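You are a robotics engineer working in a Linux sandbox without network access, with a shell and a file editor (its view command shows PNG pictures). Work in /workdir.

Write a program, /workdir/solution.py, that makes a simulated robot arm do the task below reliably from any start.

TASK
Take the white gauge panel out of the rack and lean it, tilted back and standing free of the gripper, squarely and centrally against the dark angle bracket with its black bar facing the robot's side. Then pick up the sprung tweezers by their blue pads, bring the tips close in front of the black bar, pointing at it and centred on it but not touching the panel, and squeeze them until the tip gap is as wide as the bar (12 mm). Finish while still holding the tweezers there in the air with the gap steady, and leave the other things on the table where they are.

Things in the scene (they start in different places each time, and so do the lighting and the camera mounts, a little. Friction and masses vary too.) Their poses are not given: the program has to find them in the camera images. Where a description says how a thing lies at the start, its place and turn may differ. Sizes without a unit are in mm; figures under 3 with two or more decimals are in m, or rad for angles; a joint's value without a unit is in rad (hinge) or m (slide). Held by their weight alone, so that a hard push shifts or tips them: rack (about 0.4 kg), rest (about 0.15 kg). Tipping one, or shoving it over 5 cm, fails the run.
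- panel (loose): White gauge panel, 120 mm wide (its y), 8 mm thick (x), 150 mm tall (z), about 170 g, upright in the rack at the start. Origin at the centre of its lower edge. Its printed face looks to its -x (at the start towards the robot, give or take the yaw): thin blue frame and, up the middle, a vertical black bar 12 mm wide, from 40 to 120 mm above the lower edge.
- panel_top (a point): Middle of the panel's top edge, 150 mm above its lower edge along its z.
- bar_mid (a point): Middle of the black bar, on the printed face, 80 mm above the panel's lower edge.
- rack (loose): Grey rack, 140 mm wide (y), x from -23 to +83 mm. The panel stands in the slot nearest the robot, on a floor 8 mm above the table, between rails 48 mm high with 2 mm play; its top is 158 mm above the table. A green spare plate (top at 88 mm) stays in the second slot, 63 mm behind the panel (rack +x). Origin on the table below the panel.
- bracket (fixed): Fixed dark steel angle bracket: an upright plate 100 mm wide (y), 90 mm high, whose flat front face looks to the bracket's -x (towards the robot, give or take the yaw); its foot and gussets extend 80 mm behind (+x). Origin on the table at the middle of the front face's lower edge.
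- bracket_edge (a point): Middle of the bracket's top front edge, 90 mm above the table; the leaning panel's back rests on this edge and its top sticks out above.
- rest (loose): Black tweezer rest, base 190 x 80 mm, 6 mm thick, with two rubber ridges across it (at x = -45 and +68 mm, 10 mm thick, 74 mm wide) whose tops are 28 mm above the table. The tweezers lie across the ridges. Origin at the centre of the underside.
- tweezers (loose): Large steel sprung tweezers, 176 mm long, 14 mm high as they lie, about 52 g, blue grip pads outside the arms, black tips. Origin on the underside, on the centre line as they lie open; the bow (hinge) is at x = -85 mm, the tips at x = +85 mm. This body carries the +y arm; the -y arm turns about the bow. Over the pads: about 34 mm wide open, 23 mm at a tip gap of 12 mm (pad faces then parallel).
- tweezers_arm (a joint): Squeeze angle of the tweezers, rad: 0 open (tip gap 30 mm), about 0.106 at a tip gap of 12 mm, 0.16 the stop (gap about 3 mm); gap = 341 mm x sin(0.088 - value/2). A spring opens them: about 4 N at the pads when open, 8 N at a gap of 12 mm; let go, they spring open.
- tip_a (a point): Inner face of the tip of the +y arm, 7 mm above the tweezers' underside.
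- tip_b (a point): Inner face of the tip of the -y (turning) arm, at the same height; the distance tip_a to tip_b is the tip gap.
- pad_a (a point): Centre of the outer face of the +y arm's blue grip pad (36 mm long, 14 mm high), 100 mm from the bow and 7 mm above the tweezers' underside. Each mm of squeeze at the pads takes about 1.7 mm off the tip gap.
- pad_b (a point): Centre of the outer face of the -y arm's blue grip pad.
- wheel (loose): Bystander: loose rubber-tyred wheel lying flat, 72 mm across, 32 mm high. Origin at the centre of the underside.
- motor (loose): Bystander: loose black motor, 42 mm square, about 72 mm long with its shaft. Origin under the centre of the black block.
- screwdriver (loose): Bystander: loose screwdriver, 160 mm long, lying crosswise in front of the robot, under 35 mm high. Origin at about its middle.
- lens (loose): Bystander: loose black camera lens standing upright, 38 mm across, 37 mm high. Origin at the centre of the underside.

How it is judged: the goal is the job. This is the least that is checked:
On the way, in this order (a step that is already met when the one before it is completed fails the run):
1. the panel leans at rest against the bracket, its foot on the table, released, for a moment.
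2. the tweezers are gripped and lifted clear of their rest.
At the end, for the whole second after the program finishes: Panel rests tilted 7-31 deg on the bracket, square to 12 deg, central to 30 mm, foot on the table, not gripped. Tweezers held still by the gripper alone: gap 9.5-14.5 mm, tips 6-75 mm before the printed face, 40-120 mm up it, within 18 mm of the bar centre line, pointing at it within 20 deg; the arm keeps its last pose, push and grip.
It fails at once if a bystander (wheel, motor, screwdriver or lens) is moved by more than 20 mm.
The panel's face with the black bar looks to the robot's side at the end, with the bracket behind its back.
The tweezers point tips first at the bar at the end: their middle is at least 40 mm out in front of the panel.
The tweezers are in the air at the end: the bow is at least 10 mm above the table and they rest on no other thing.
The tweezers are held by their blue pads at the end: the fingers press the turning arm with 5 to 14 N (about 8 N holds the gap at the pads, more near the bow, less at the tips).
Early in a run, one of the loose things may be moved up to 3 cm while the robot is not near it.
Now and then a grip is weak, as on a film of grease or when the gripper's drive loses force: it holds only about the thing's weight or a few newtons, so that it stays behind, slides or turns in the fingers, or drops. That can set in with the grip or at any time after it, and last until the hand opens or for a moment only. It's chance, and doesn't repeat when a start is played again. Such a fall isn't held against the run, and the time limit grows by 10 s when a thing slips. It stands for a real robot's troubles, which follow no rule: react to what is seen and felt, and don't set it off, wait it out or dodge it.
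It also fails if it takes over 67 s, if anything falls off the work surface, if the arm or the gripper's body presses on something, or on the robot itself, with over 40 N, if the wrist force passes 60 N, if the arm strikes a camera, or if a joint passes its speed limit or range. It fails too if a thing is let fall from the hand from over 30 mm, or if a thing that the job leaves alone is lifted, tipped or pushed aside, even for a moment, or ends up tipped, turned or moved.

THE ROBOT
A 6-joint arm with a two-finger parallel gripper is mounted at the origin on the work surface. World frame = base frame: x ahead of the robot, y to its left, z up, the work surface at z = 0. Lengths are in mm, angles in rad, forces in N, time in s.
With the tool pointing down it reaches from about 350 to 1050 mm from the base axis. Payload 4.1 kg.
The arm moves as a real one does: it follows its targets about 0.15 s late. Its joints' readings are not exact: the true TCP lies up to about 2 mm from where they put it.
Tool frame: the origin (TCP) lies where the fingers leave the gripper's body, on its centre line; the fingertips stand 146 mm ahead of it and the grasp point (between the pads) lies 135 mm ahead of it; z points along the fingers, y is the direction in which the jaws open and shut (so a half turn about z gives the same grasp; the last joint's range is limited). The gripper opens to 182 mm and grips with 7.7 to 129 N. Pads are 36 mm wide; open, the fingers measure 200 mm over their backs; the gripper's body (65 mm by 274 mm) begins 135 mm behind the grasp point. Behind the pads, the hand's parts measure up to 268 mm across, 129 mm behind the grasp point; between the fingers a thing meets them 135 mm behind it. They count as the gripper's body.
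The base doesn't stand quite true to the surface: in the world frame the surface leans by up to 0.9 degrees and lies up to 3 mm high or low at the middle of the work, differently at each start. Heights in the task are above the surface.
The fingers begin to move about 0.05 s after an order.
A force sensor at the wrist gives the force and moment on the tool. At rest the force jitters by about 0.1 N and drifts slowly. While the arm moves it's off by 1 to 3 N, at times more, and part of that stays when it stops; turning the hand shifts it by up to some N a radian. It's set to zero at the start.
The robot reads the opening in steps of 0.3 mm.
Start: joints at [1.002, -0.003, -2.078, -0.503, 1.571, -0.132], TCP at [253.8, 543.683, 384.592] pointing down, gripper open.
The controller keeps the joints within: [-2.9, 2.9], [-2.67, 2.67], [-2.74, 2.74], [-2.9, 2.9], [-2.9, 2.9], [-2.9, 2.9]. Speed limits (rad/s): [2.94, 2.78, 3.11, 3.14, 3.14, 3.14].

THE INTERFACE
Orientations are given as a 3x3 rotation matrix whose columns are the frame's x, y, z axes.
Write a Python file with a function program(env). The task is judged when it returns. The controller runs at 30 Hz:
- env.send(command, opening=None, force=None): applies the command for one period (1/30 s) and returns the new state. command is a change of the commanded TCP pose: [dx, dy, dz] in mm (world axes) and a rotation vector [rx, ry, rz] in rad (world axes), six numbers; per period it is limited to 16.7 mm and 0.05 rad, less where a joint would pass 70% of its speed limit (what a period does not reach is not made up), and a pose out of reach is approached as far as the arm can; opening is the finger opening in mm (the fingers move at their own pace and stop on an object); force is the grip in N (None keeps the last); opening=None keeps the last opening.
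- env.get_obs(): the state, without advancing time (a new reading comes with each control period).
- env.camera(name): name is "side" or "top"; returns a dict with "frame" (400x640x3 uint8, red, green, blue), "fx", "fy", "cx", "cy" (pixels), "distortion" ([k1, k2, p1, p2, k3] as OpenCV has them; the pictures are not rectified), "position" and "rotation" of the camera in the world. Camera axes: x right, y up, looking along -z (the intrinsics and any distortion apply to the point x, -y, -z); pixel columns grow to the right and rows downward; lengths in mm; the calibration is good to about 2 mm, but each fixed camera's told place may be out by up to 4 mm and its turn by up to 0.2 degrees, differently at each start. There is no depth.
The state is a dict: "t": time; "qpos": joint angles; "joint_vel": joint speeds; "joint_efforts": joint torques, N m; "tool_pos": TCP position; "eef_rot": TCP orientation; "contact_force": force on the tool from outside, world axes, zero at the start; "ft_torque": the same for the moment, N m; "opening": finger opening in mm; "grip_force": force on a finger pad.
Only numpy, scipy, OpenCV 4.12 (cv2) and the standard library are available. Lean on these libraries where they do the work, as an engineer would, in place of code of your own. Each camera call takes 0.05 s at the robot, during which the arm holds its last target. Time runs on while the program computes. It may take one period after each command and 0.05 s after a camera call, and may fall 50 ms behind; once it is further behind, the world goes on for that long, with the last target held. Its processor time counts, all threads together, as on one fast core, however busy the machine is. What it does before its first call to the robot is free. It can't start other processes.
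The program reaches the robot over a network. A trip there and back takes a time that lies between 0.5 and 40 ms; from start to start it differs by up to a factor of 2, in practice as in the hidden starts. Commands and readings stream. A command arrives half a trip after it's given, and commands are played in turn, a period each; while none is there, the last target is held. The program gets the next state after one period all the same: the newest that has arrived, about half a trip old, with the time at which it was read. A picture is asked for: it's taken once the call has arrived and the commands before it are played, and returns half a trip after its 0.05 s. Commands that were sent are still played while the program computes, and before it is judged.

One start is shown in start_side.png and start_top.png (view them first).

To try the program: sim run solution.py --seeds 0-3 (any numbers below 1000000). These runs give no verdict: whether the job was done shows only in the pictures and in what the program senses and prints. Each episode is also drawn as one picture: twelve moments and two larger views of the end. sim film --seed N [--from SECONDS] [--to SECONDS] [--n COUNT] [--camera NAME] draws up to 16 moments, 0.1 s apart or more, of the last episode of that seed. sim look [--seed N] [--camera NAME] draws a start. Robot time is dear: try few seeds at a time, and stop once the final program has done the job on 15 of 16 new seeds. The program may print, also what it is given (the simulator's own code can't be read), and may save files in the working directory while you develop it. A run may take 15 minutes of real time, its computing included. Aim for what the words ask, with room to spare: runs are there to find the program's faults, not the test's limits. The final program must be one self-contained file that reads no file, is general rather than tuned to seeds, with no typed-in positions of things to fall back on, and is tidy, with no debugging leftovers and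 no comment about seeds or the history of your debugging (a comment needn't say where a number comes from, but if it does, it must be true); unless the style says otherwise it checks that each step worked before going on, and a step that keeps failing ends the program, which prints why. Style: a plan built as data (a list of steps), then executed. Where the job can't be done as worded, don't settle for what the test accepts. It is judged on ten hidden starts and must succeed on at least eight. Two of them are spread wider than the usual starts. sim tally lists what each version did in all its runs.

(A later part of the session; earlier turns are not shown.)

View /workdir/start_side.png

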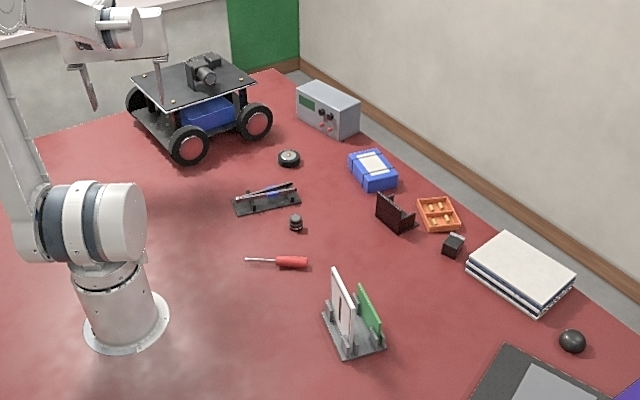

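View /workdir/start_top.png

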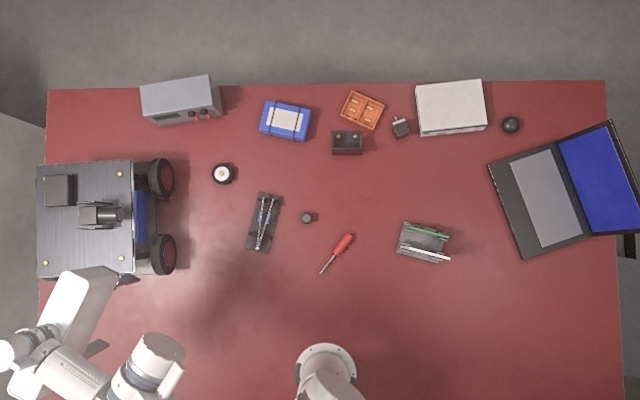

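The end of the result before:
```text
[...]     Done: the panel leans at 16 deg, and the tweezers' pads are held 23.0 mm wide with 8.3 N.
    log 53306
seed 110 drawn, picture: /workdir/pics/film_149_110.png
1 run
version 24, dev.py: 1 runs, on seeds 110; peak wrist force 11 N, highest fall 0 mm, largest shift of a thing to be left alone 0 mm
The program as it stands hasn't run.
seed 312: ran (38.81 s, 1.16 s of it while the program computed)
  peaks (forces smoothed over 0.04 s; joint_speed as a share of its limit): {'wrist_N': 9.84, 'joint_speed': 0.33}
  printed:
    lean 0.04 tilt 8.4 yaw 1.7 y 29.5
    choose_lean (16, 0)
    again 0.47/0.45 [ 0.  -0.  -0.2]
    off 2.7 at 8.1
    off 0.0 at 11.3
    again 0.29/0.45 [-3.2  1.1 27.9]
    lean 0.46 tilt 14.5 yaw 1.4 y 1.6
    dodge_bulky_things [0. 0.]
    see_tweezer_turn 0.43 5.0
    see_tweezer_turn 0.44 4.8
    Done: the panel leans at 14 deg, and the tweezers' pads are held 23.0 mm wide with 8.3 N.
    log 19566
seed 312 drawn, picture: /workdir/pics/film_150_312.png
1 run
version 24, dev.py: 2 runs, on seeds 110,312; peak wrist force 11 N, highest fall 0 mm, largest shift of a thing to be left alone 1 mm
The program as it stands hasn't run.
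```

```bash
cd /workdir && cat inj_drop.py; cat fin.py; grep -n "_inject(" *.py | head
```

```bash
cd /workdir && sim run solution.py --seeds 400-407 2>&1 | grep -v "drawn\|printed"; sim tally | tail -2
```

```text
def _inject(step,delay,widen):
    i=[s.action for s in PLAN].index(step);st={'n':0}
    tick=Robot.tick
    def t(self,pose=None,opening=None,force=None):
        import sys
        f=sys._getframe();inside=False
        while f:
            inside|=f.f_code is step.__code__;f=f.f_back
        if inside: st['n']+=1
        k=st['n']-delay
        if k==0: st['w']=self.opening;opening=self.opening+widen;print('inject',self.state['t'],self.hand.p.round())
        if 0<k<8 :
            w,self.watch=self.watch,None
            tick(self,pose,(0 if st['w']<12 else st['w']) if k==7 else None,force);self.watch=w
            return
        tick(self,pose,opening,force)
    Robot.tick=t
import cv2,glob,sys,numpy as np,os
a,b=int(sys.argv[1]),int(sys.argv[2]);ims=[]
for s in range(a,b+1):
    im=cv2.imread(max(glob.glob(f'pics/film_*_{s}.png'),key=os.path.getmtime))
    st=cv2.resize(im[0:225,0:300],(600,450),interpolation=cv2.INTER_CUBIC);en=im[675:1125,600:1200]
    p=np.hstack([st[130:400,170:480],en[130:400,170:480]]);cv2.putText(p,str(s),(5,20),0,.6,(0,255,255),2);ims.append(p)
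for k in range(0,len(ims),8):
    cv2.imwrite(f'pics/f{k//8}.png',cv2.resize(np.vstack([np.hstack(ims[k+i:k+i+2]) for i in range(0,8,2)]),None,fx=1.55,fy=1.55,interpolation=cv2.INTER_CUBIC))
dA.py:925:def _inject(step,delay,widen):
dA.py:942:_inject(Job.carry_panel,48,4)
dB.py:874:def _inject(step,delay,widen):
dB.py:891:_inject(Job.carry_panel,36,4)
dC.py:925:def _inject(step,delay,widen):
dD.py:874:def _inject(step,delay,widen):
inj_drop.py:1:def _inject(step,delay,widen):
```

```text
seed 400: ran (33.47 s, 0.72 s of it while the program computed)
  peaks (forces smoothed over 0.04 s; joint_speed as a share of its limit): {'wrist_N': 9.2, 'joint_speed': 0.34}
    Done: the panel leans at 14 deg, and the tweezers' pads are held 23.0 mm wide with 7.8 N.
seed 401: ran (33.35 s, 0.62 s of it while the program computed)
  peaks (forces smoothed over 0.04 s; joint_speed as a share of its limit): {'wrist_N': 9.91, 'joint_speed': 0.37}
    Done: the panel leans at 15 deg, and the tweezers' pads are held 23.0 mm wide with 8.0 N.
seed 402: ran (36.38 s, 0.8 s of it while the program computed)
  peaks (forces smoothed over 0.04 s; joint_speed as a share of its limit): {'wrist_N': 9.72, 'joint_speed': 0.39}
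    Done: the panel leans at 15 deg, and the tweezers' pads are held 23.0 mm wide with 8.0 N.
seed 403: ran (34.77 s, 0.9 s of it while the program computed)
  peaks (forces smoothed over 0.04 s; joint_speed as a share of its limit): {'wrist_N': 4.73, 'joint_speed': 0.39}
    Done: the panel leans at 15 deg, and the tweezers' pads are held 23.0 mm wide with 8.1 N.
seed 404: ran (51.14 s, 0.83 s of it while the program computed)
  peaks (forces smoothed over 0.04 s; joint_speed as a share of its limit): {'wrist_N': 11.46, 'joint_speed': 0.35}
    9.2 s, lift_panel: the panel did not rise with the hand
    Done: the panel leans at 15 deg, and the tweezers' pads are held 23.0 mm wide with 8.1 N.
seed 405: ran (35.38 s, 0.8 s of it while the program computed)
  peaks (forces smoothed over 0.04 s; joint_speed as a share of its limit): {'wrist_N': 11.37, 'joint_speed': 0.39}
    Done: the panel leans at 15 deg, and the tweezers' pads are held 23.0 mm wide with 8.1 N.
seed 406: ran (35.46 s, 0.62 s of it while the program computed)
  peaks (forces smoothed over 0.04 s; joint_speed as a share of its limit): {'wrist_N': 9.6, 'joint_speed': 0.25}
    Done: the panel leans at 16 deg, and the tweezers' pads are held 23.0 mm wide with 8.0 N.
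seed 407: ran (33.63 s, 0.86 s of it while the program computed)
  peaks (forces smoothed over 0.04 s; joint_speed as a share of its limit): {'wrist_N': 6.14, 'joint_speed': 0.4}
    Done: the panel leans at 15 deg, and the tweezers' pads are held 23.0 mm wide with 7.7 N.
8 run
version 24, dev.py: 2 runs, on seeds 110,312; peak wrist force 11 N, highest fall 0 mm, largest shift of a thing to be left alone 1 mm
version 25, solution.py as it stands: 8 runs, on seeds 400-407; peak wrist force 12 N, highest fall 0 mm, largest shift of a thing to be left alone 3 mm
```

```bash
cd /workdir && sim film --seed 404 --from 7.5 --to 12 --n 12 --camera side; sim run solution.py --seeds 408-415 2>&1 | grep -v "drawn\|printed"; sim tally | tail -1; python3 fin.py 400 415
```

```text
picture: /workdir/pics/part_3_404.png
seed 408: ran (33.42 s, 0.78 s of it while the program computed)
  peaks (forces smoothed over 0.04 s; joint_speed as a share of its limit): {'wrist_N': 9.37, 'joint_speed': 0.34}
    Done: the panel leans at 16 deg, and the tweezers' pads are held 23.0 mm wide with 8.1 N.
seed 409: ran (33.54 s, 0.96 s of it while the program computed)
  peaks (forces smoothed over 0.04 s; joint_speed as a share of its limit): {'wrist_N': 4.08, 'joint_speed': 0.32}
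    Done: the panel leans at 17 deg, and the tweezers' pads are held 23.0 mm wide with 8.2 N.
seed 410: ran (38.05 s, 1.1 s of it while the program computed)
  peaks (forces smoothed over 0.04 s; joint_speed as a share of its limit): {'wrist_N': 17.51, 'joint_speed': 0.33}
    24.9 s, grip_tweezers: the hand ran into something
    Done: the panel leans at 10 deg, and the tweezers' pads are held 23.0 mm wide with 7.8 N.
seed 411: ran (33.5 s, 0.63 s of it while the program computed)
  peaks (forces smoothed over 0.04 s; joint_speed as a share of its limit): {'wrist_N': 9.43, 'joint_speed': 0.36}
    Done: the panel leans at 15 deg, and the tweezers' pads are held 23.0 mm wide with 7.9 N.
seed 412: ran (54.48 s, 1.08 s of it while the program computed)
  peaks (forces smoothed over 0.04 s; joint_speed as a share of its limit): {'wrist_N': 20.72, 'joint_speed': 0.39}
    9.4 s, lift_panel: the panel did not rise with the hand
    Done: the panel leans at 16 deg, and the tweezers' pads are held 23.0 mm wide with 8.1 N.
seed 413: ran (38.85 s, 0.88 s of it while the program computed)
  peaks (forces smoothed over 0.04 s; joint_speed as a share of its limit): {'wrist_N': 9.95, 'joint_speed': 0.36}
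    Done: the panel leans at 15 deg, and the tweezers' pads are held 23.0 mm wide with 7.7 N.
seed 414: ran (37.18 s, 0.71 s of it while the program computed)
  peaks (forces smoothed over 0.04 s; joint_speed as a share of its limit): {'wrist_N': 9.06, 'joint_speed': 0.34}
    Done: the panel leans at 15 deg, and the tweezers' pads are held 23.0 mm wide with 7.8 N.
seed 415: ran (33.54 s, 0.72 s of it while the program computed)
  peaks (forces smoothed over 0.04 s; joint_speed as a share of its limit): {'wrist_N': 9.76, 'joint_speed': 0.36}
    Done: the panel leans at 15 deg, and the tweezers' pads are held 23.0 mm wide with 7.8 N.
8 run
version 25, solution.py as it stands: 16 runs, on seeds 400-415; peak wrist force 21 N, highest fall 0 mm, largest shift of a thing to be left alone 4 mm
```

View /workdir/pics/part_3_404.png

View /workdir/pics/f0.png

View /workdir/pics/f1.png

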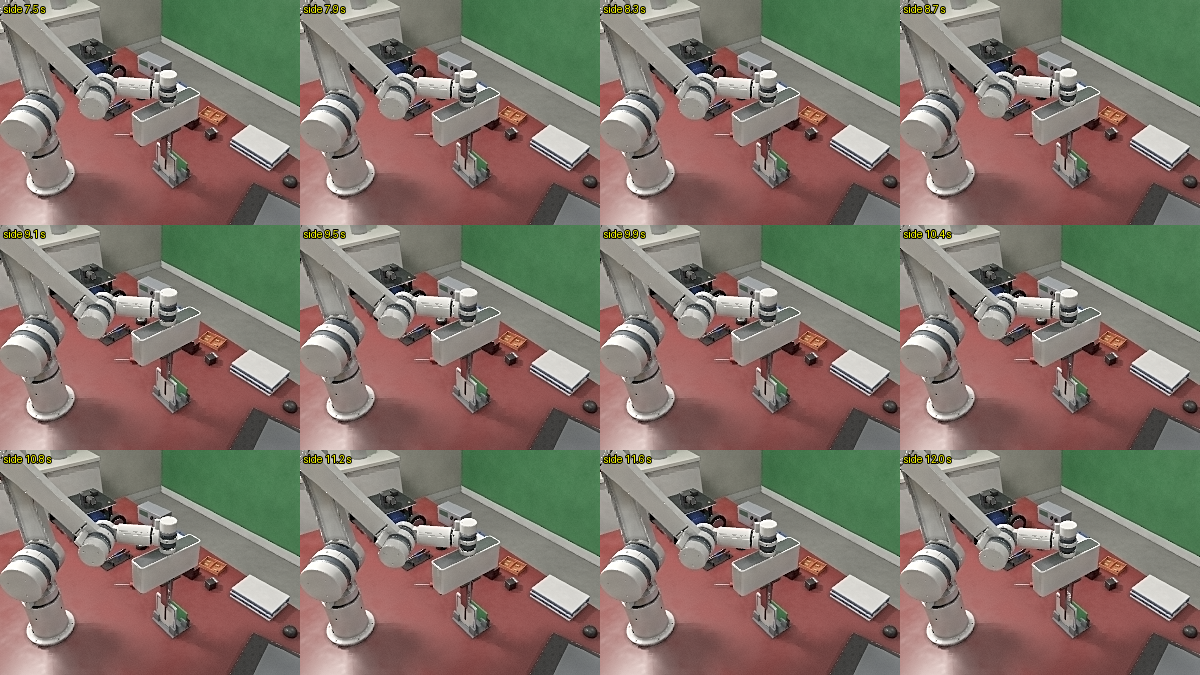

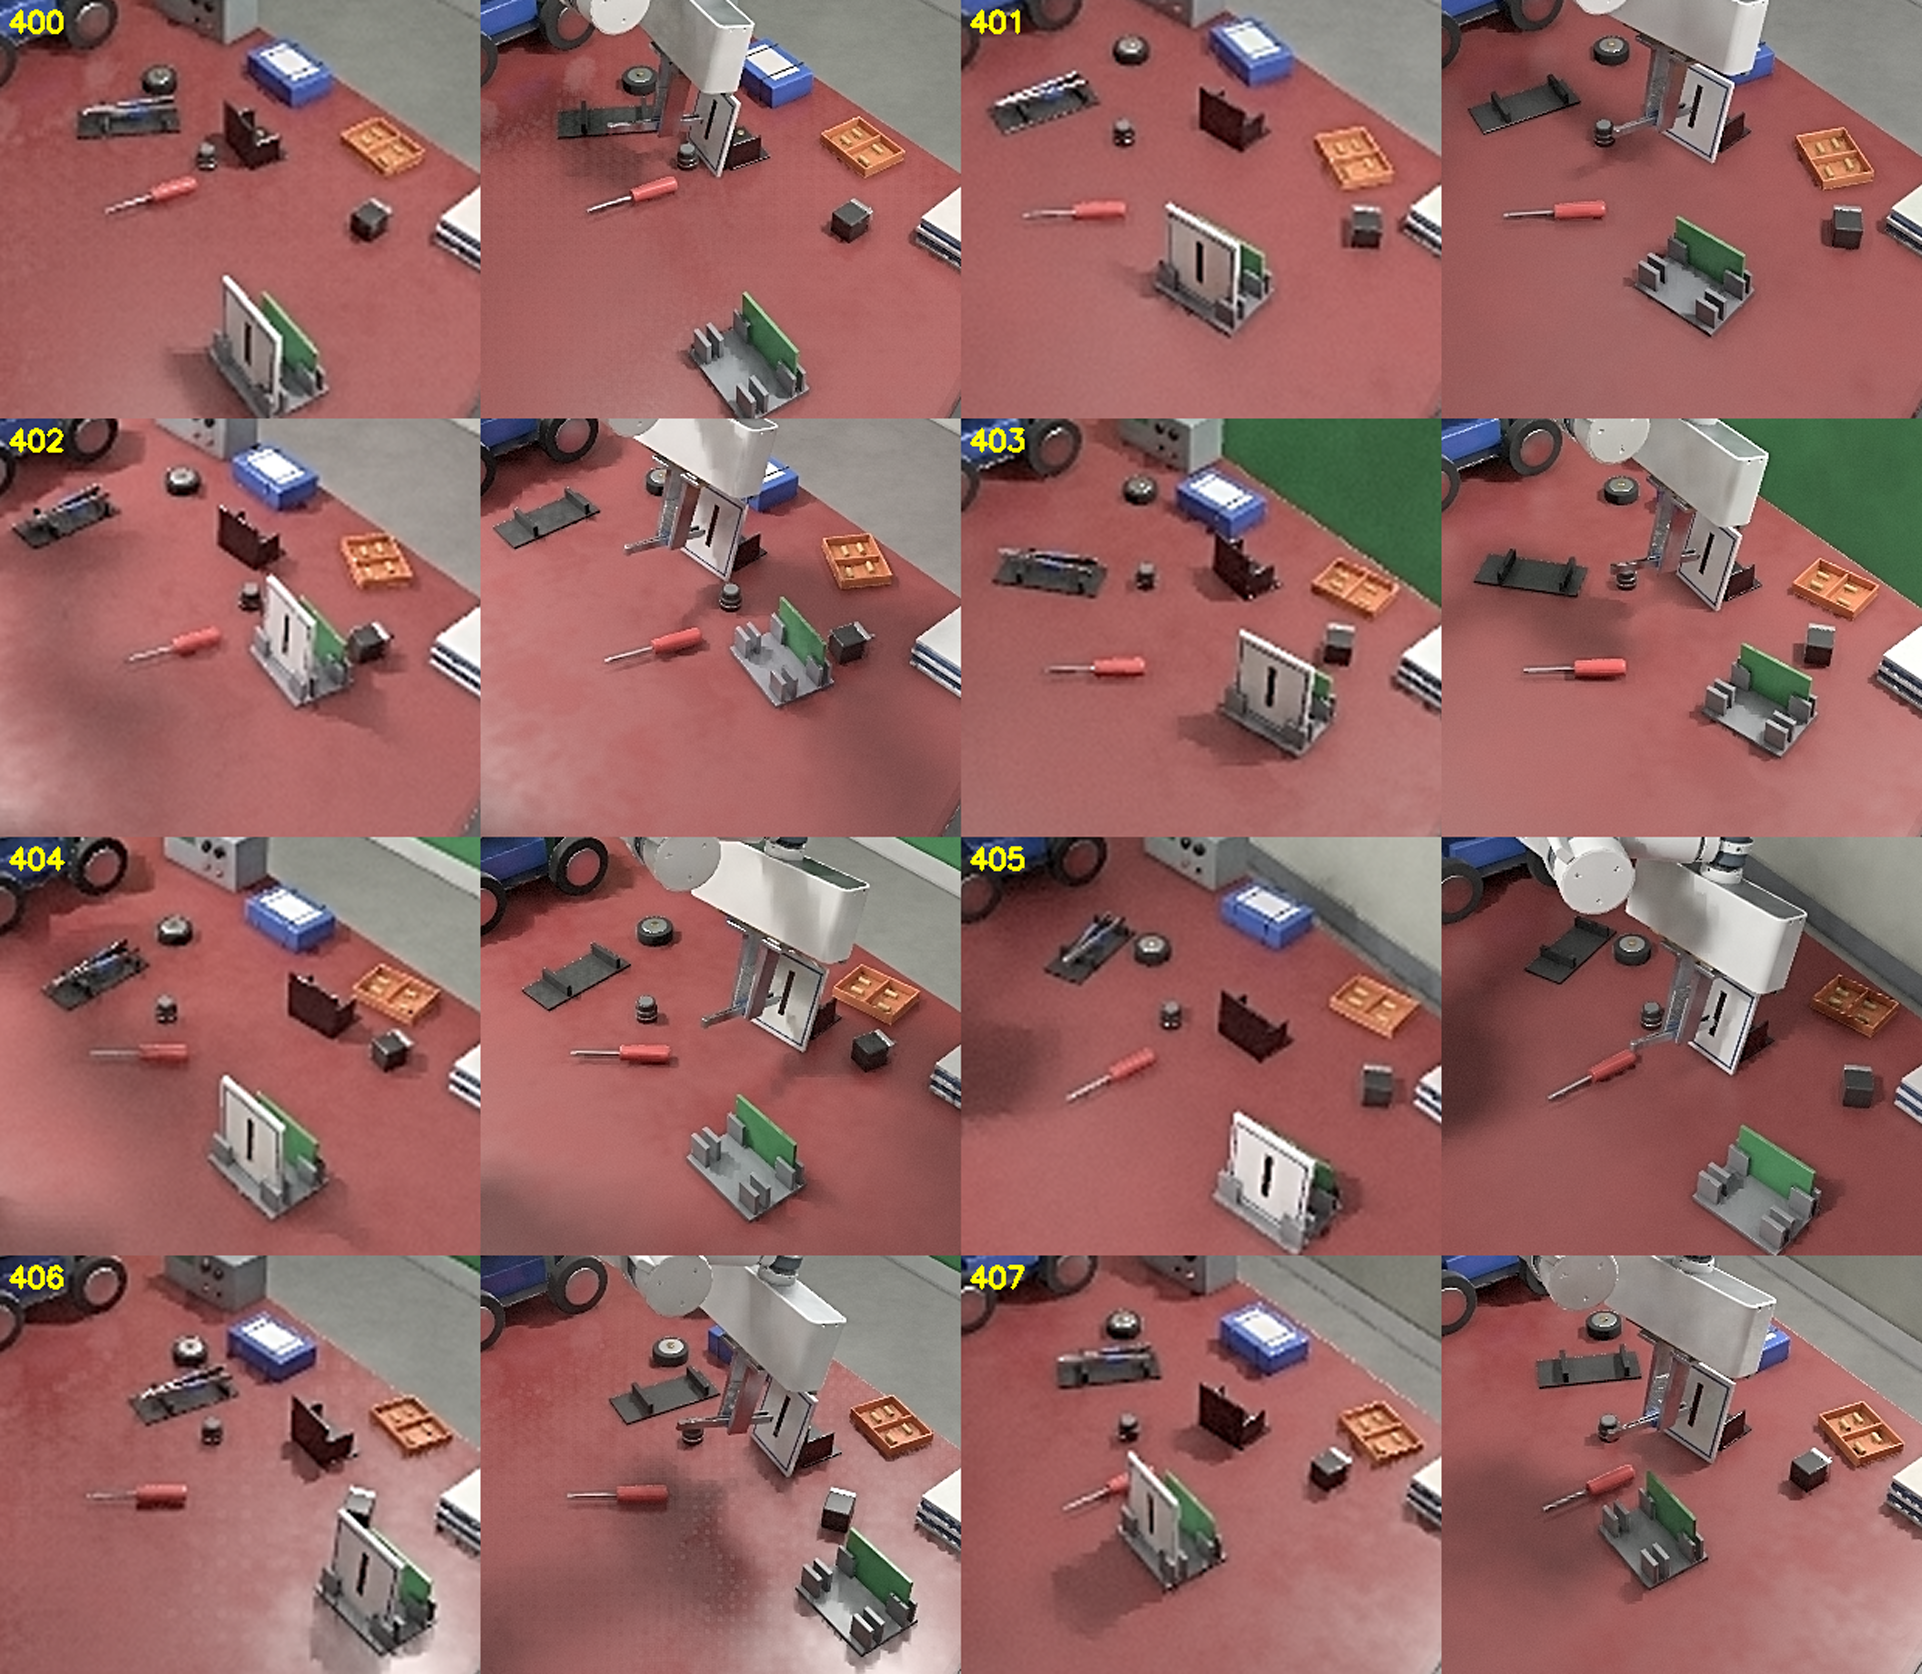

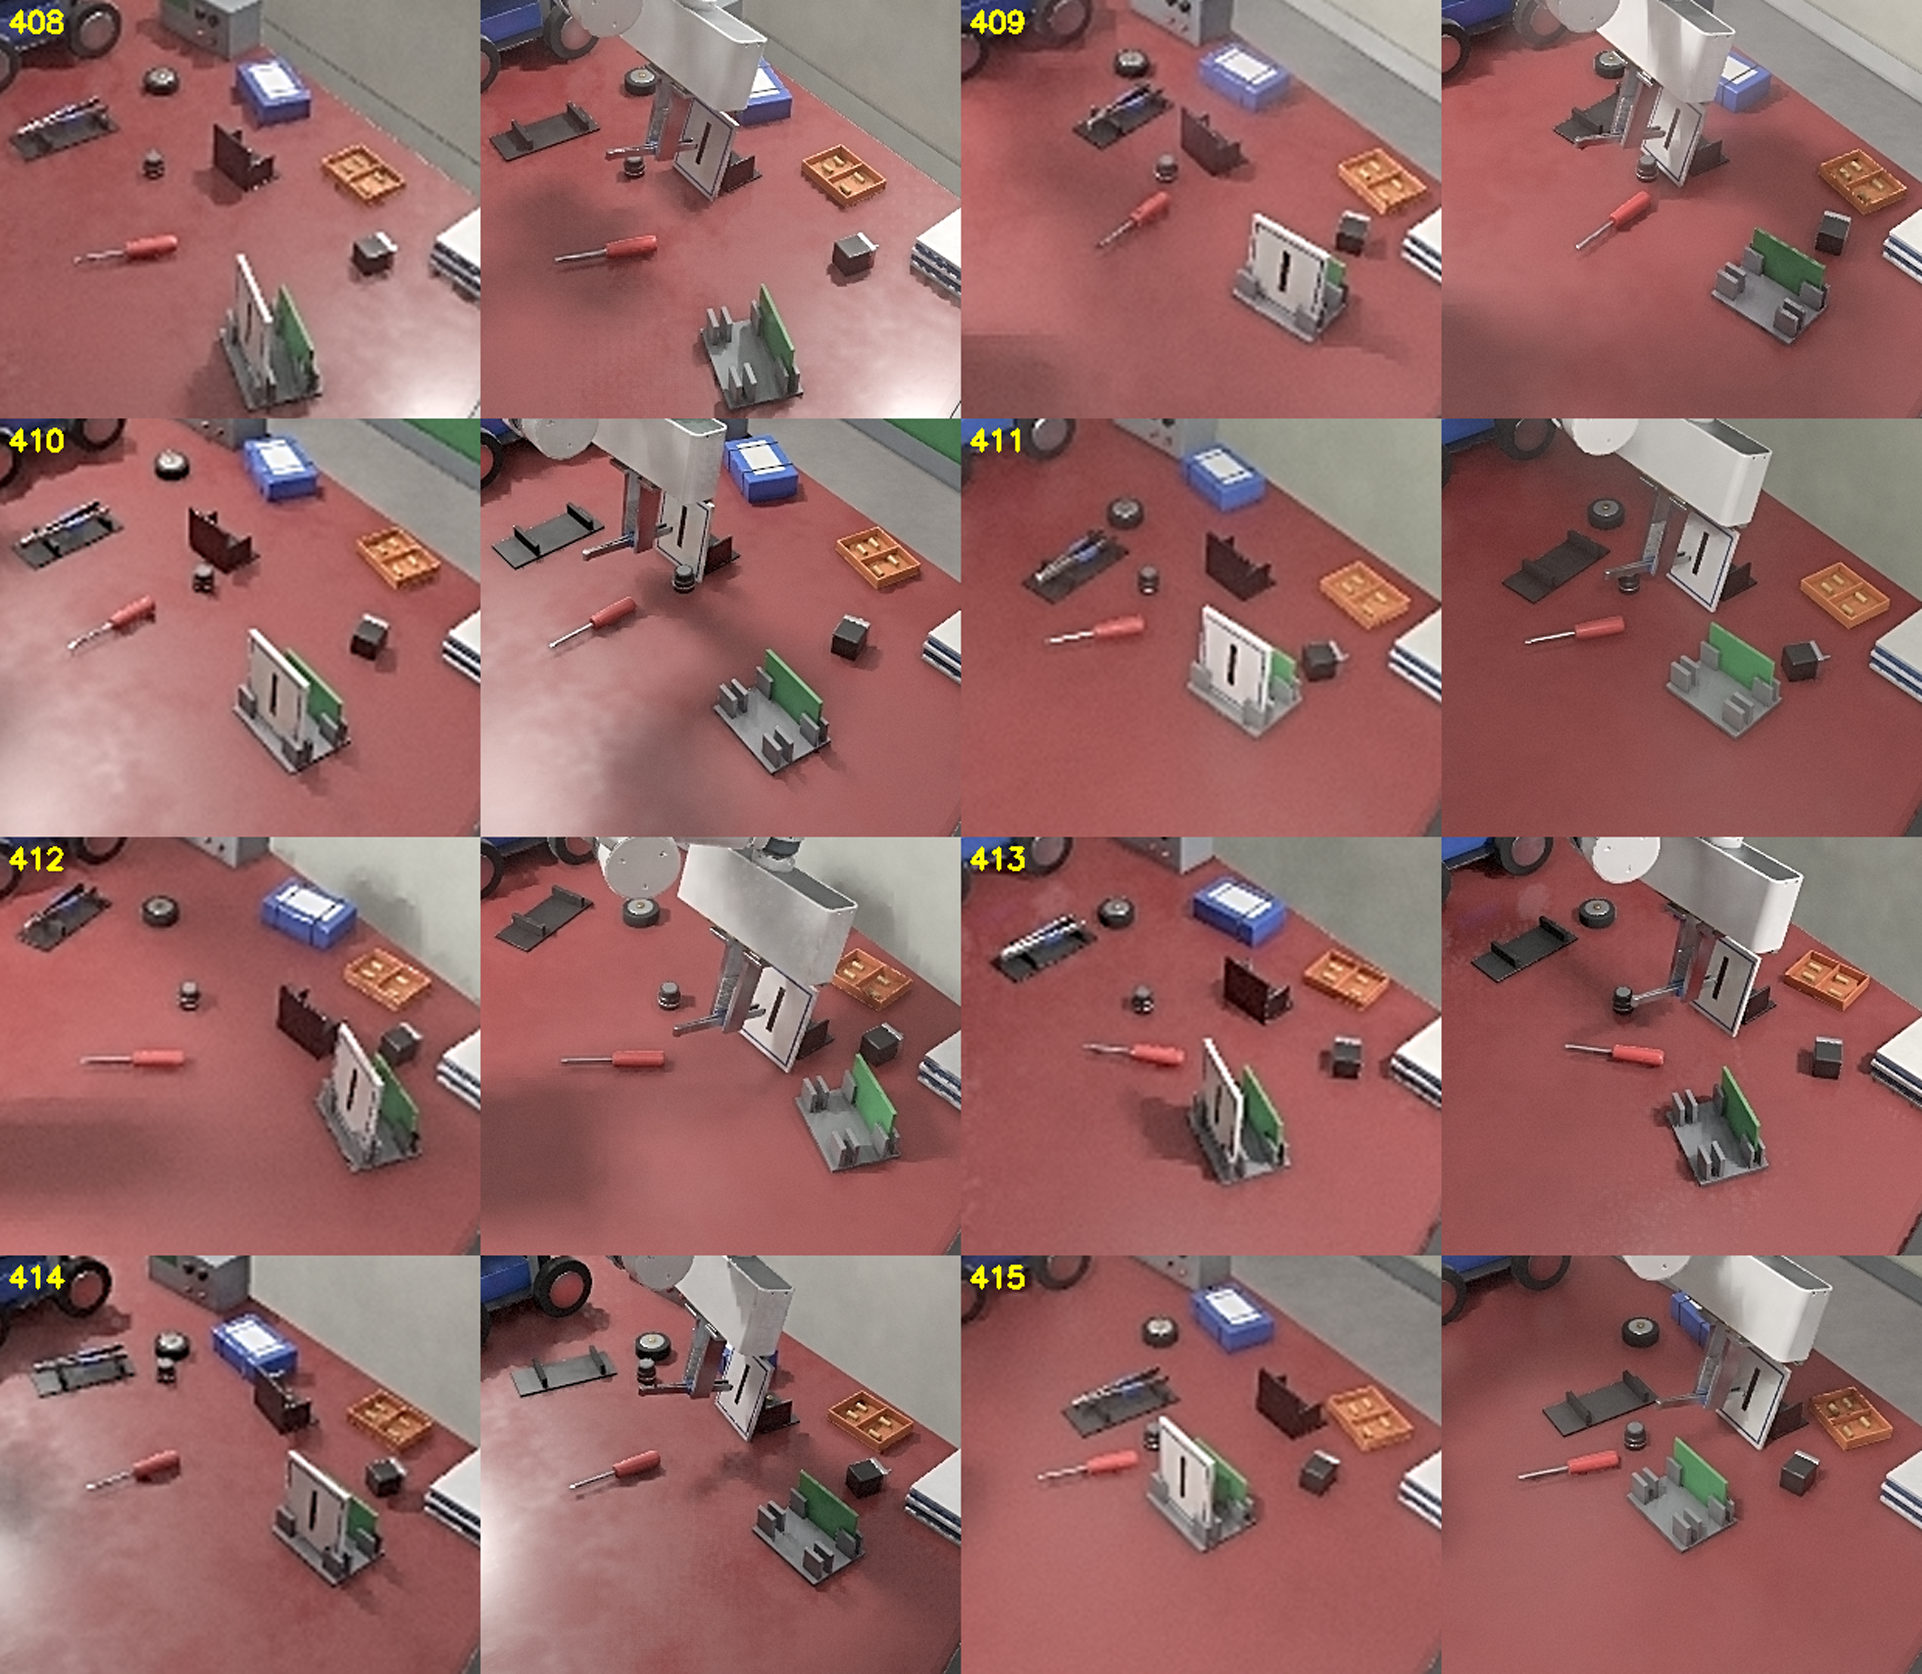

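```bash
cd /workdir && sim film --seed 410 --from 23.5 --to 31 --n 16 --camera side; sim film --seed 412 --from 8 --to 9.5 --n 2 --camera side; sim film --seed 410 --from 24.8 --to 24.9 --n 2 --camera side; ls -t pics | head -4
```

```text
picture: /workdir/pics/part_4_410.png
picture: /workdir/pics/part_5_412.png
picture: /workdir/pics/part_6_410.png
part_6_410.png
part_5_412.png
part_4_410.png
f1.png
```

View /workdir/pics/part_4_410.png

View /workdir/pics/part_5_412.png

View /workdir/pics/part_6_410.png

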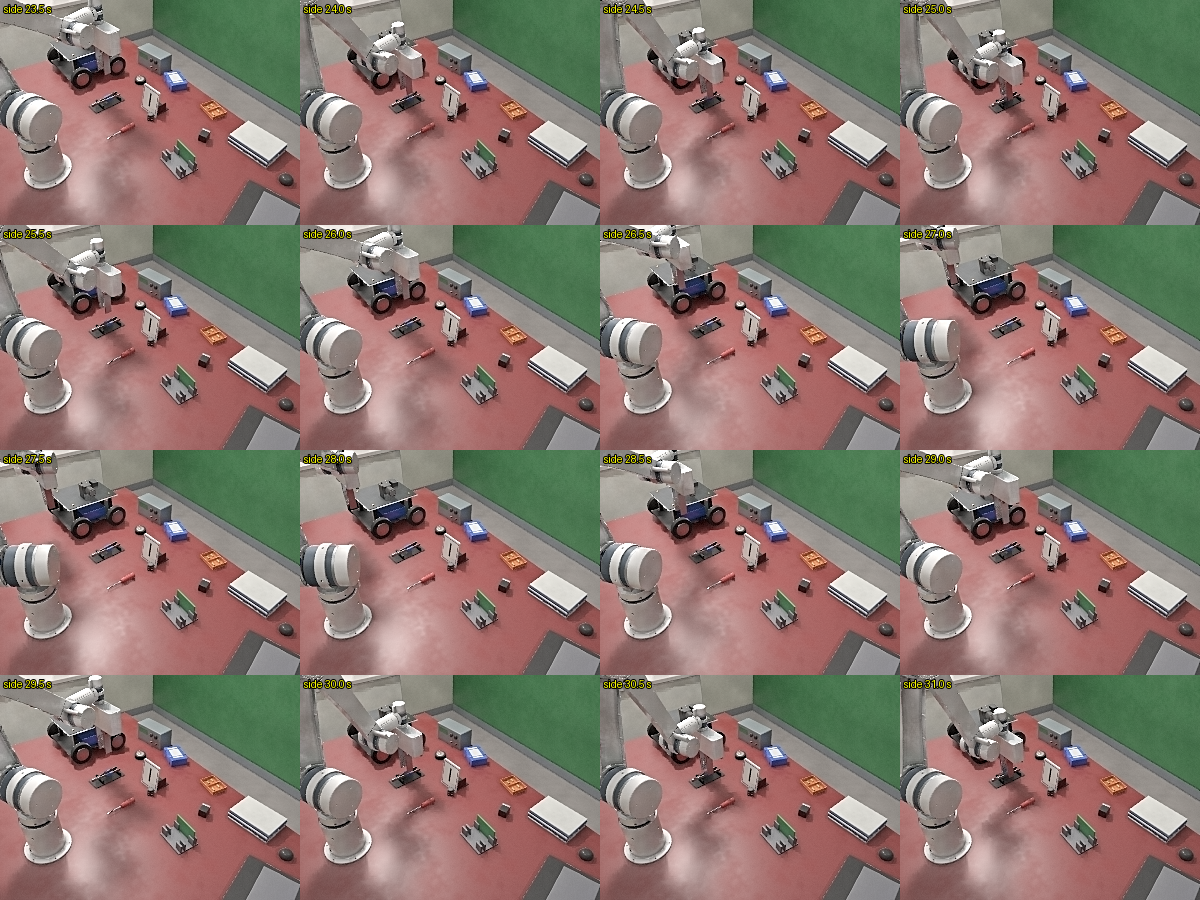

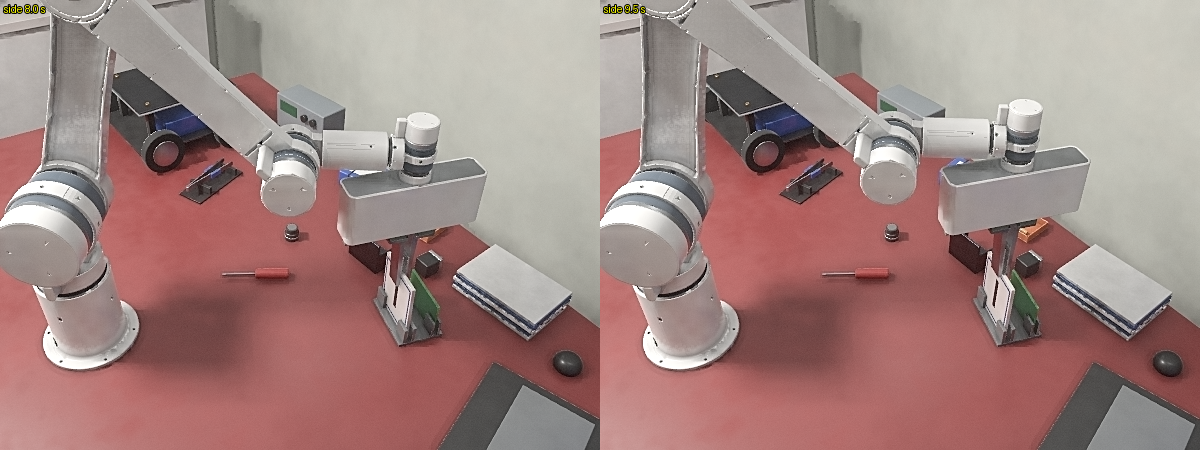

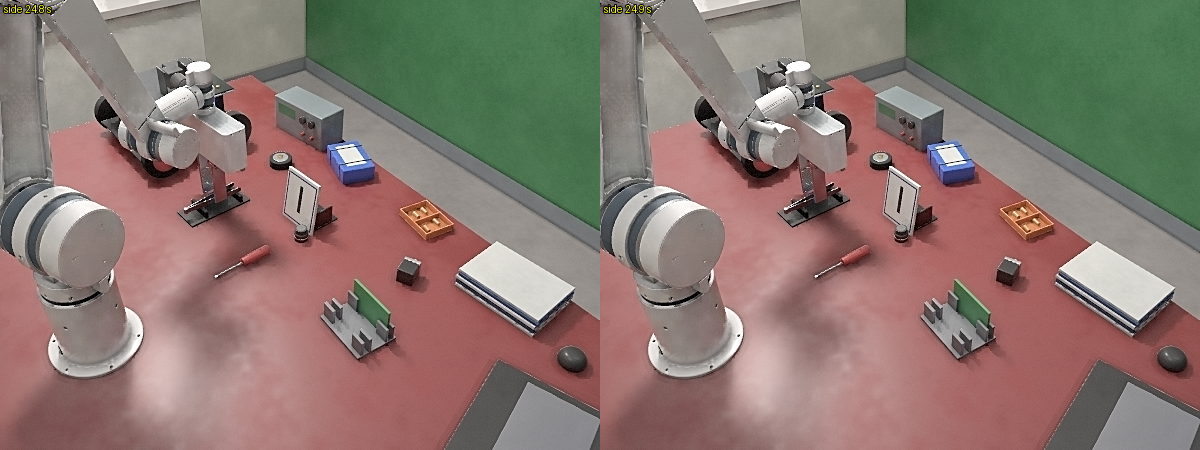

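```bash
cd /workdir && cat solution.py dbg.py > dE.py; cat >> dE.py <<'E'
_lw=Job.leans_well;_n=[0]
def _lw2(s,p):
    _n[0]+=1
    return _n[0]>2 and _lw(s,p)
Job.leans_well=_lw2
E
sim run dE.py --seeds 401; sim tally | tail -2; python3 -m pyflakes solution.py 2>&1 | head; grep -n -i "seed\|open(\|debug" solution.py; awk 'length>120' solution.py | wc -l
```

```text
seed 401: ran (53.89 s, 1.07 s of it while the program computed)
  peaks (forces smoothed over 0.04 s; joint_speed as a share of its limit): {'wrist_N': 9.97, 'joint_speed': 0.39}
  printed:
    lean 0.08 tilt -2.6 yaw 0.8 y -42.0
    choose_lean (16, 0)
    again 0.50/0.48 [-0.3 -0.1 -0. ]
    off 0.0 at 8.0
    again 0.42/0.48 [-1.5 -0.4 25.9]
    lean 0.51 tilt 14.9 yaw 0.4 y 1.8
    21.9 s, check_lean: the panel does not lean as it should
    lean 0.51 tilt 14.9 yaw 0.5 y 1.9
    again 0.56/0.54 [-0. -0.  0.]
    off -1.7 at 29.3
    again 0.47/0.54 [-0.4 -0.1 25.2]
    lean 0.51 tilt 14.8 yaw 0.4 y 0.3
    dodge_bulky_things [0. 0.]
    see_tweezer_turn 0.49 0.7
    see_tweezer_turn 0.43 -5.6
    Done: the panel leans at 15 deg, and the tweezers' pads are held 23.0 mm wide with 8.1 N.
seed 401 drawn, picture: /workdir/pics/film_167_401.png
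1 run
version 25, solution.py as it stands: 16 runs, on seeds 400-415; peak wrist force 21 N, highest fall 0 mm, largest shift of a thing to be left alone 4 mm
version 26, dE.py: 1 runs, on seeds 401; peak wrist force 10 N, highest fall 0 mm, largest shift of a thing to be left alone 0 mm
0
```

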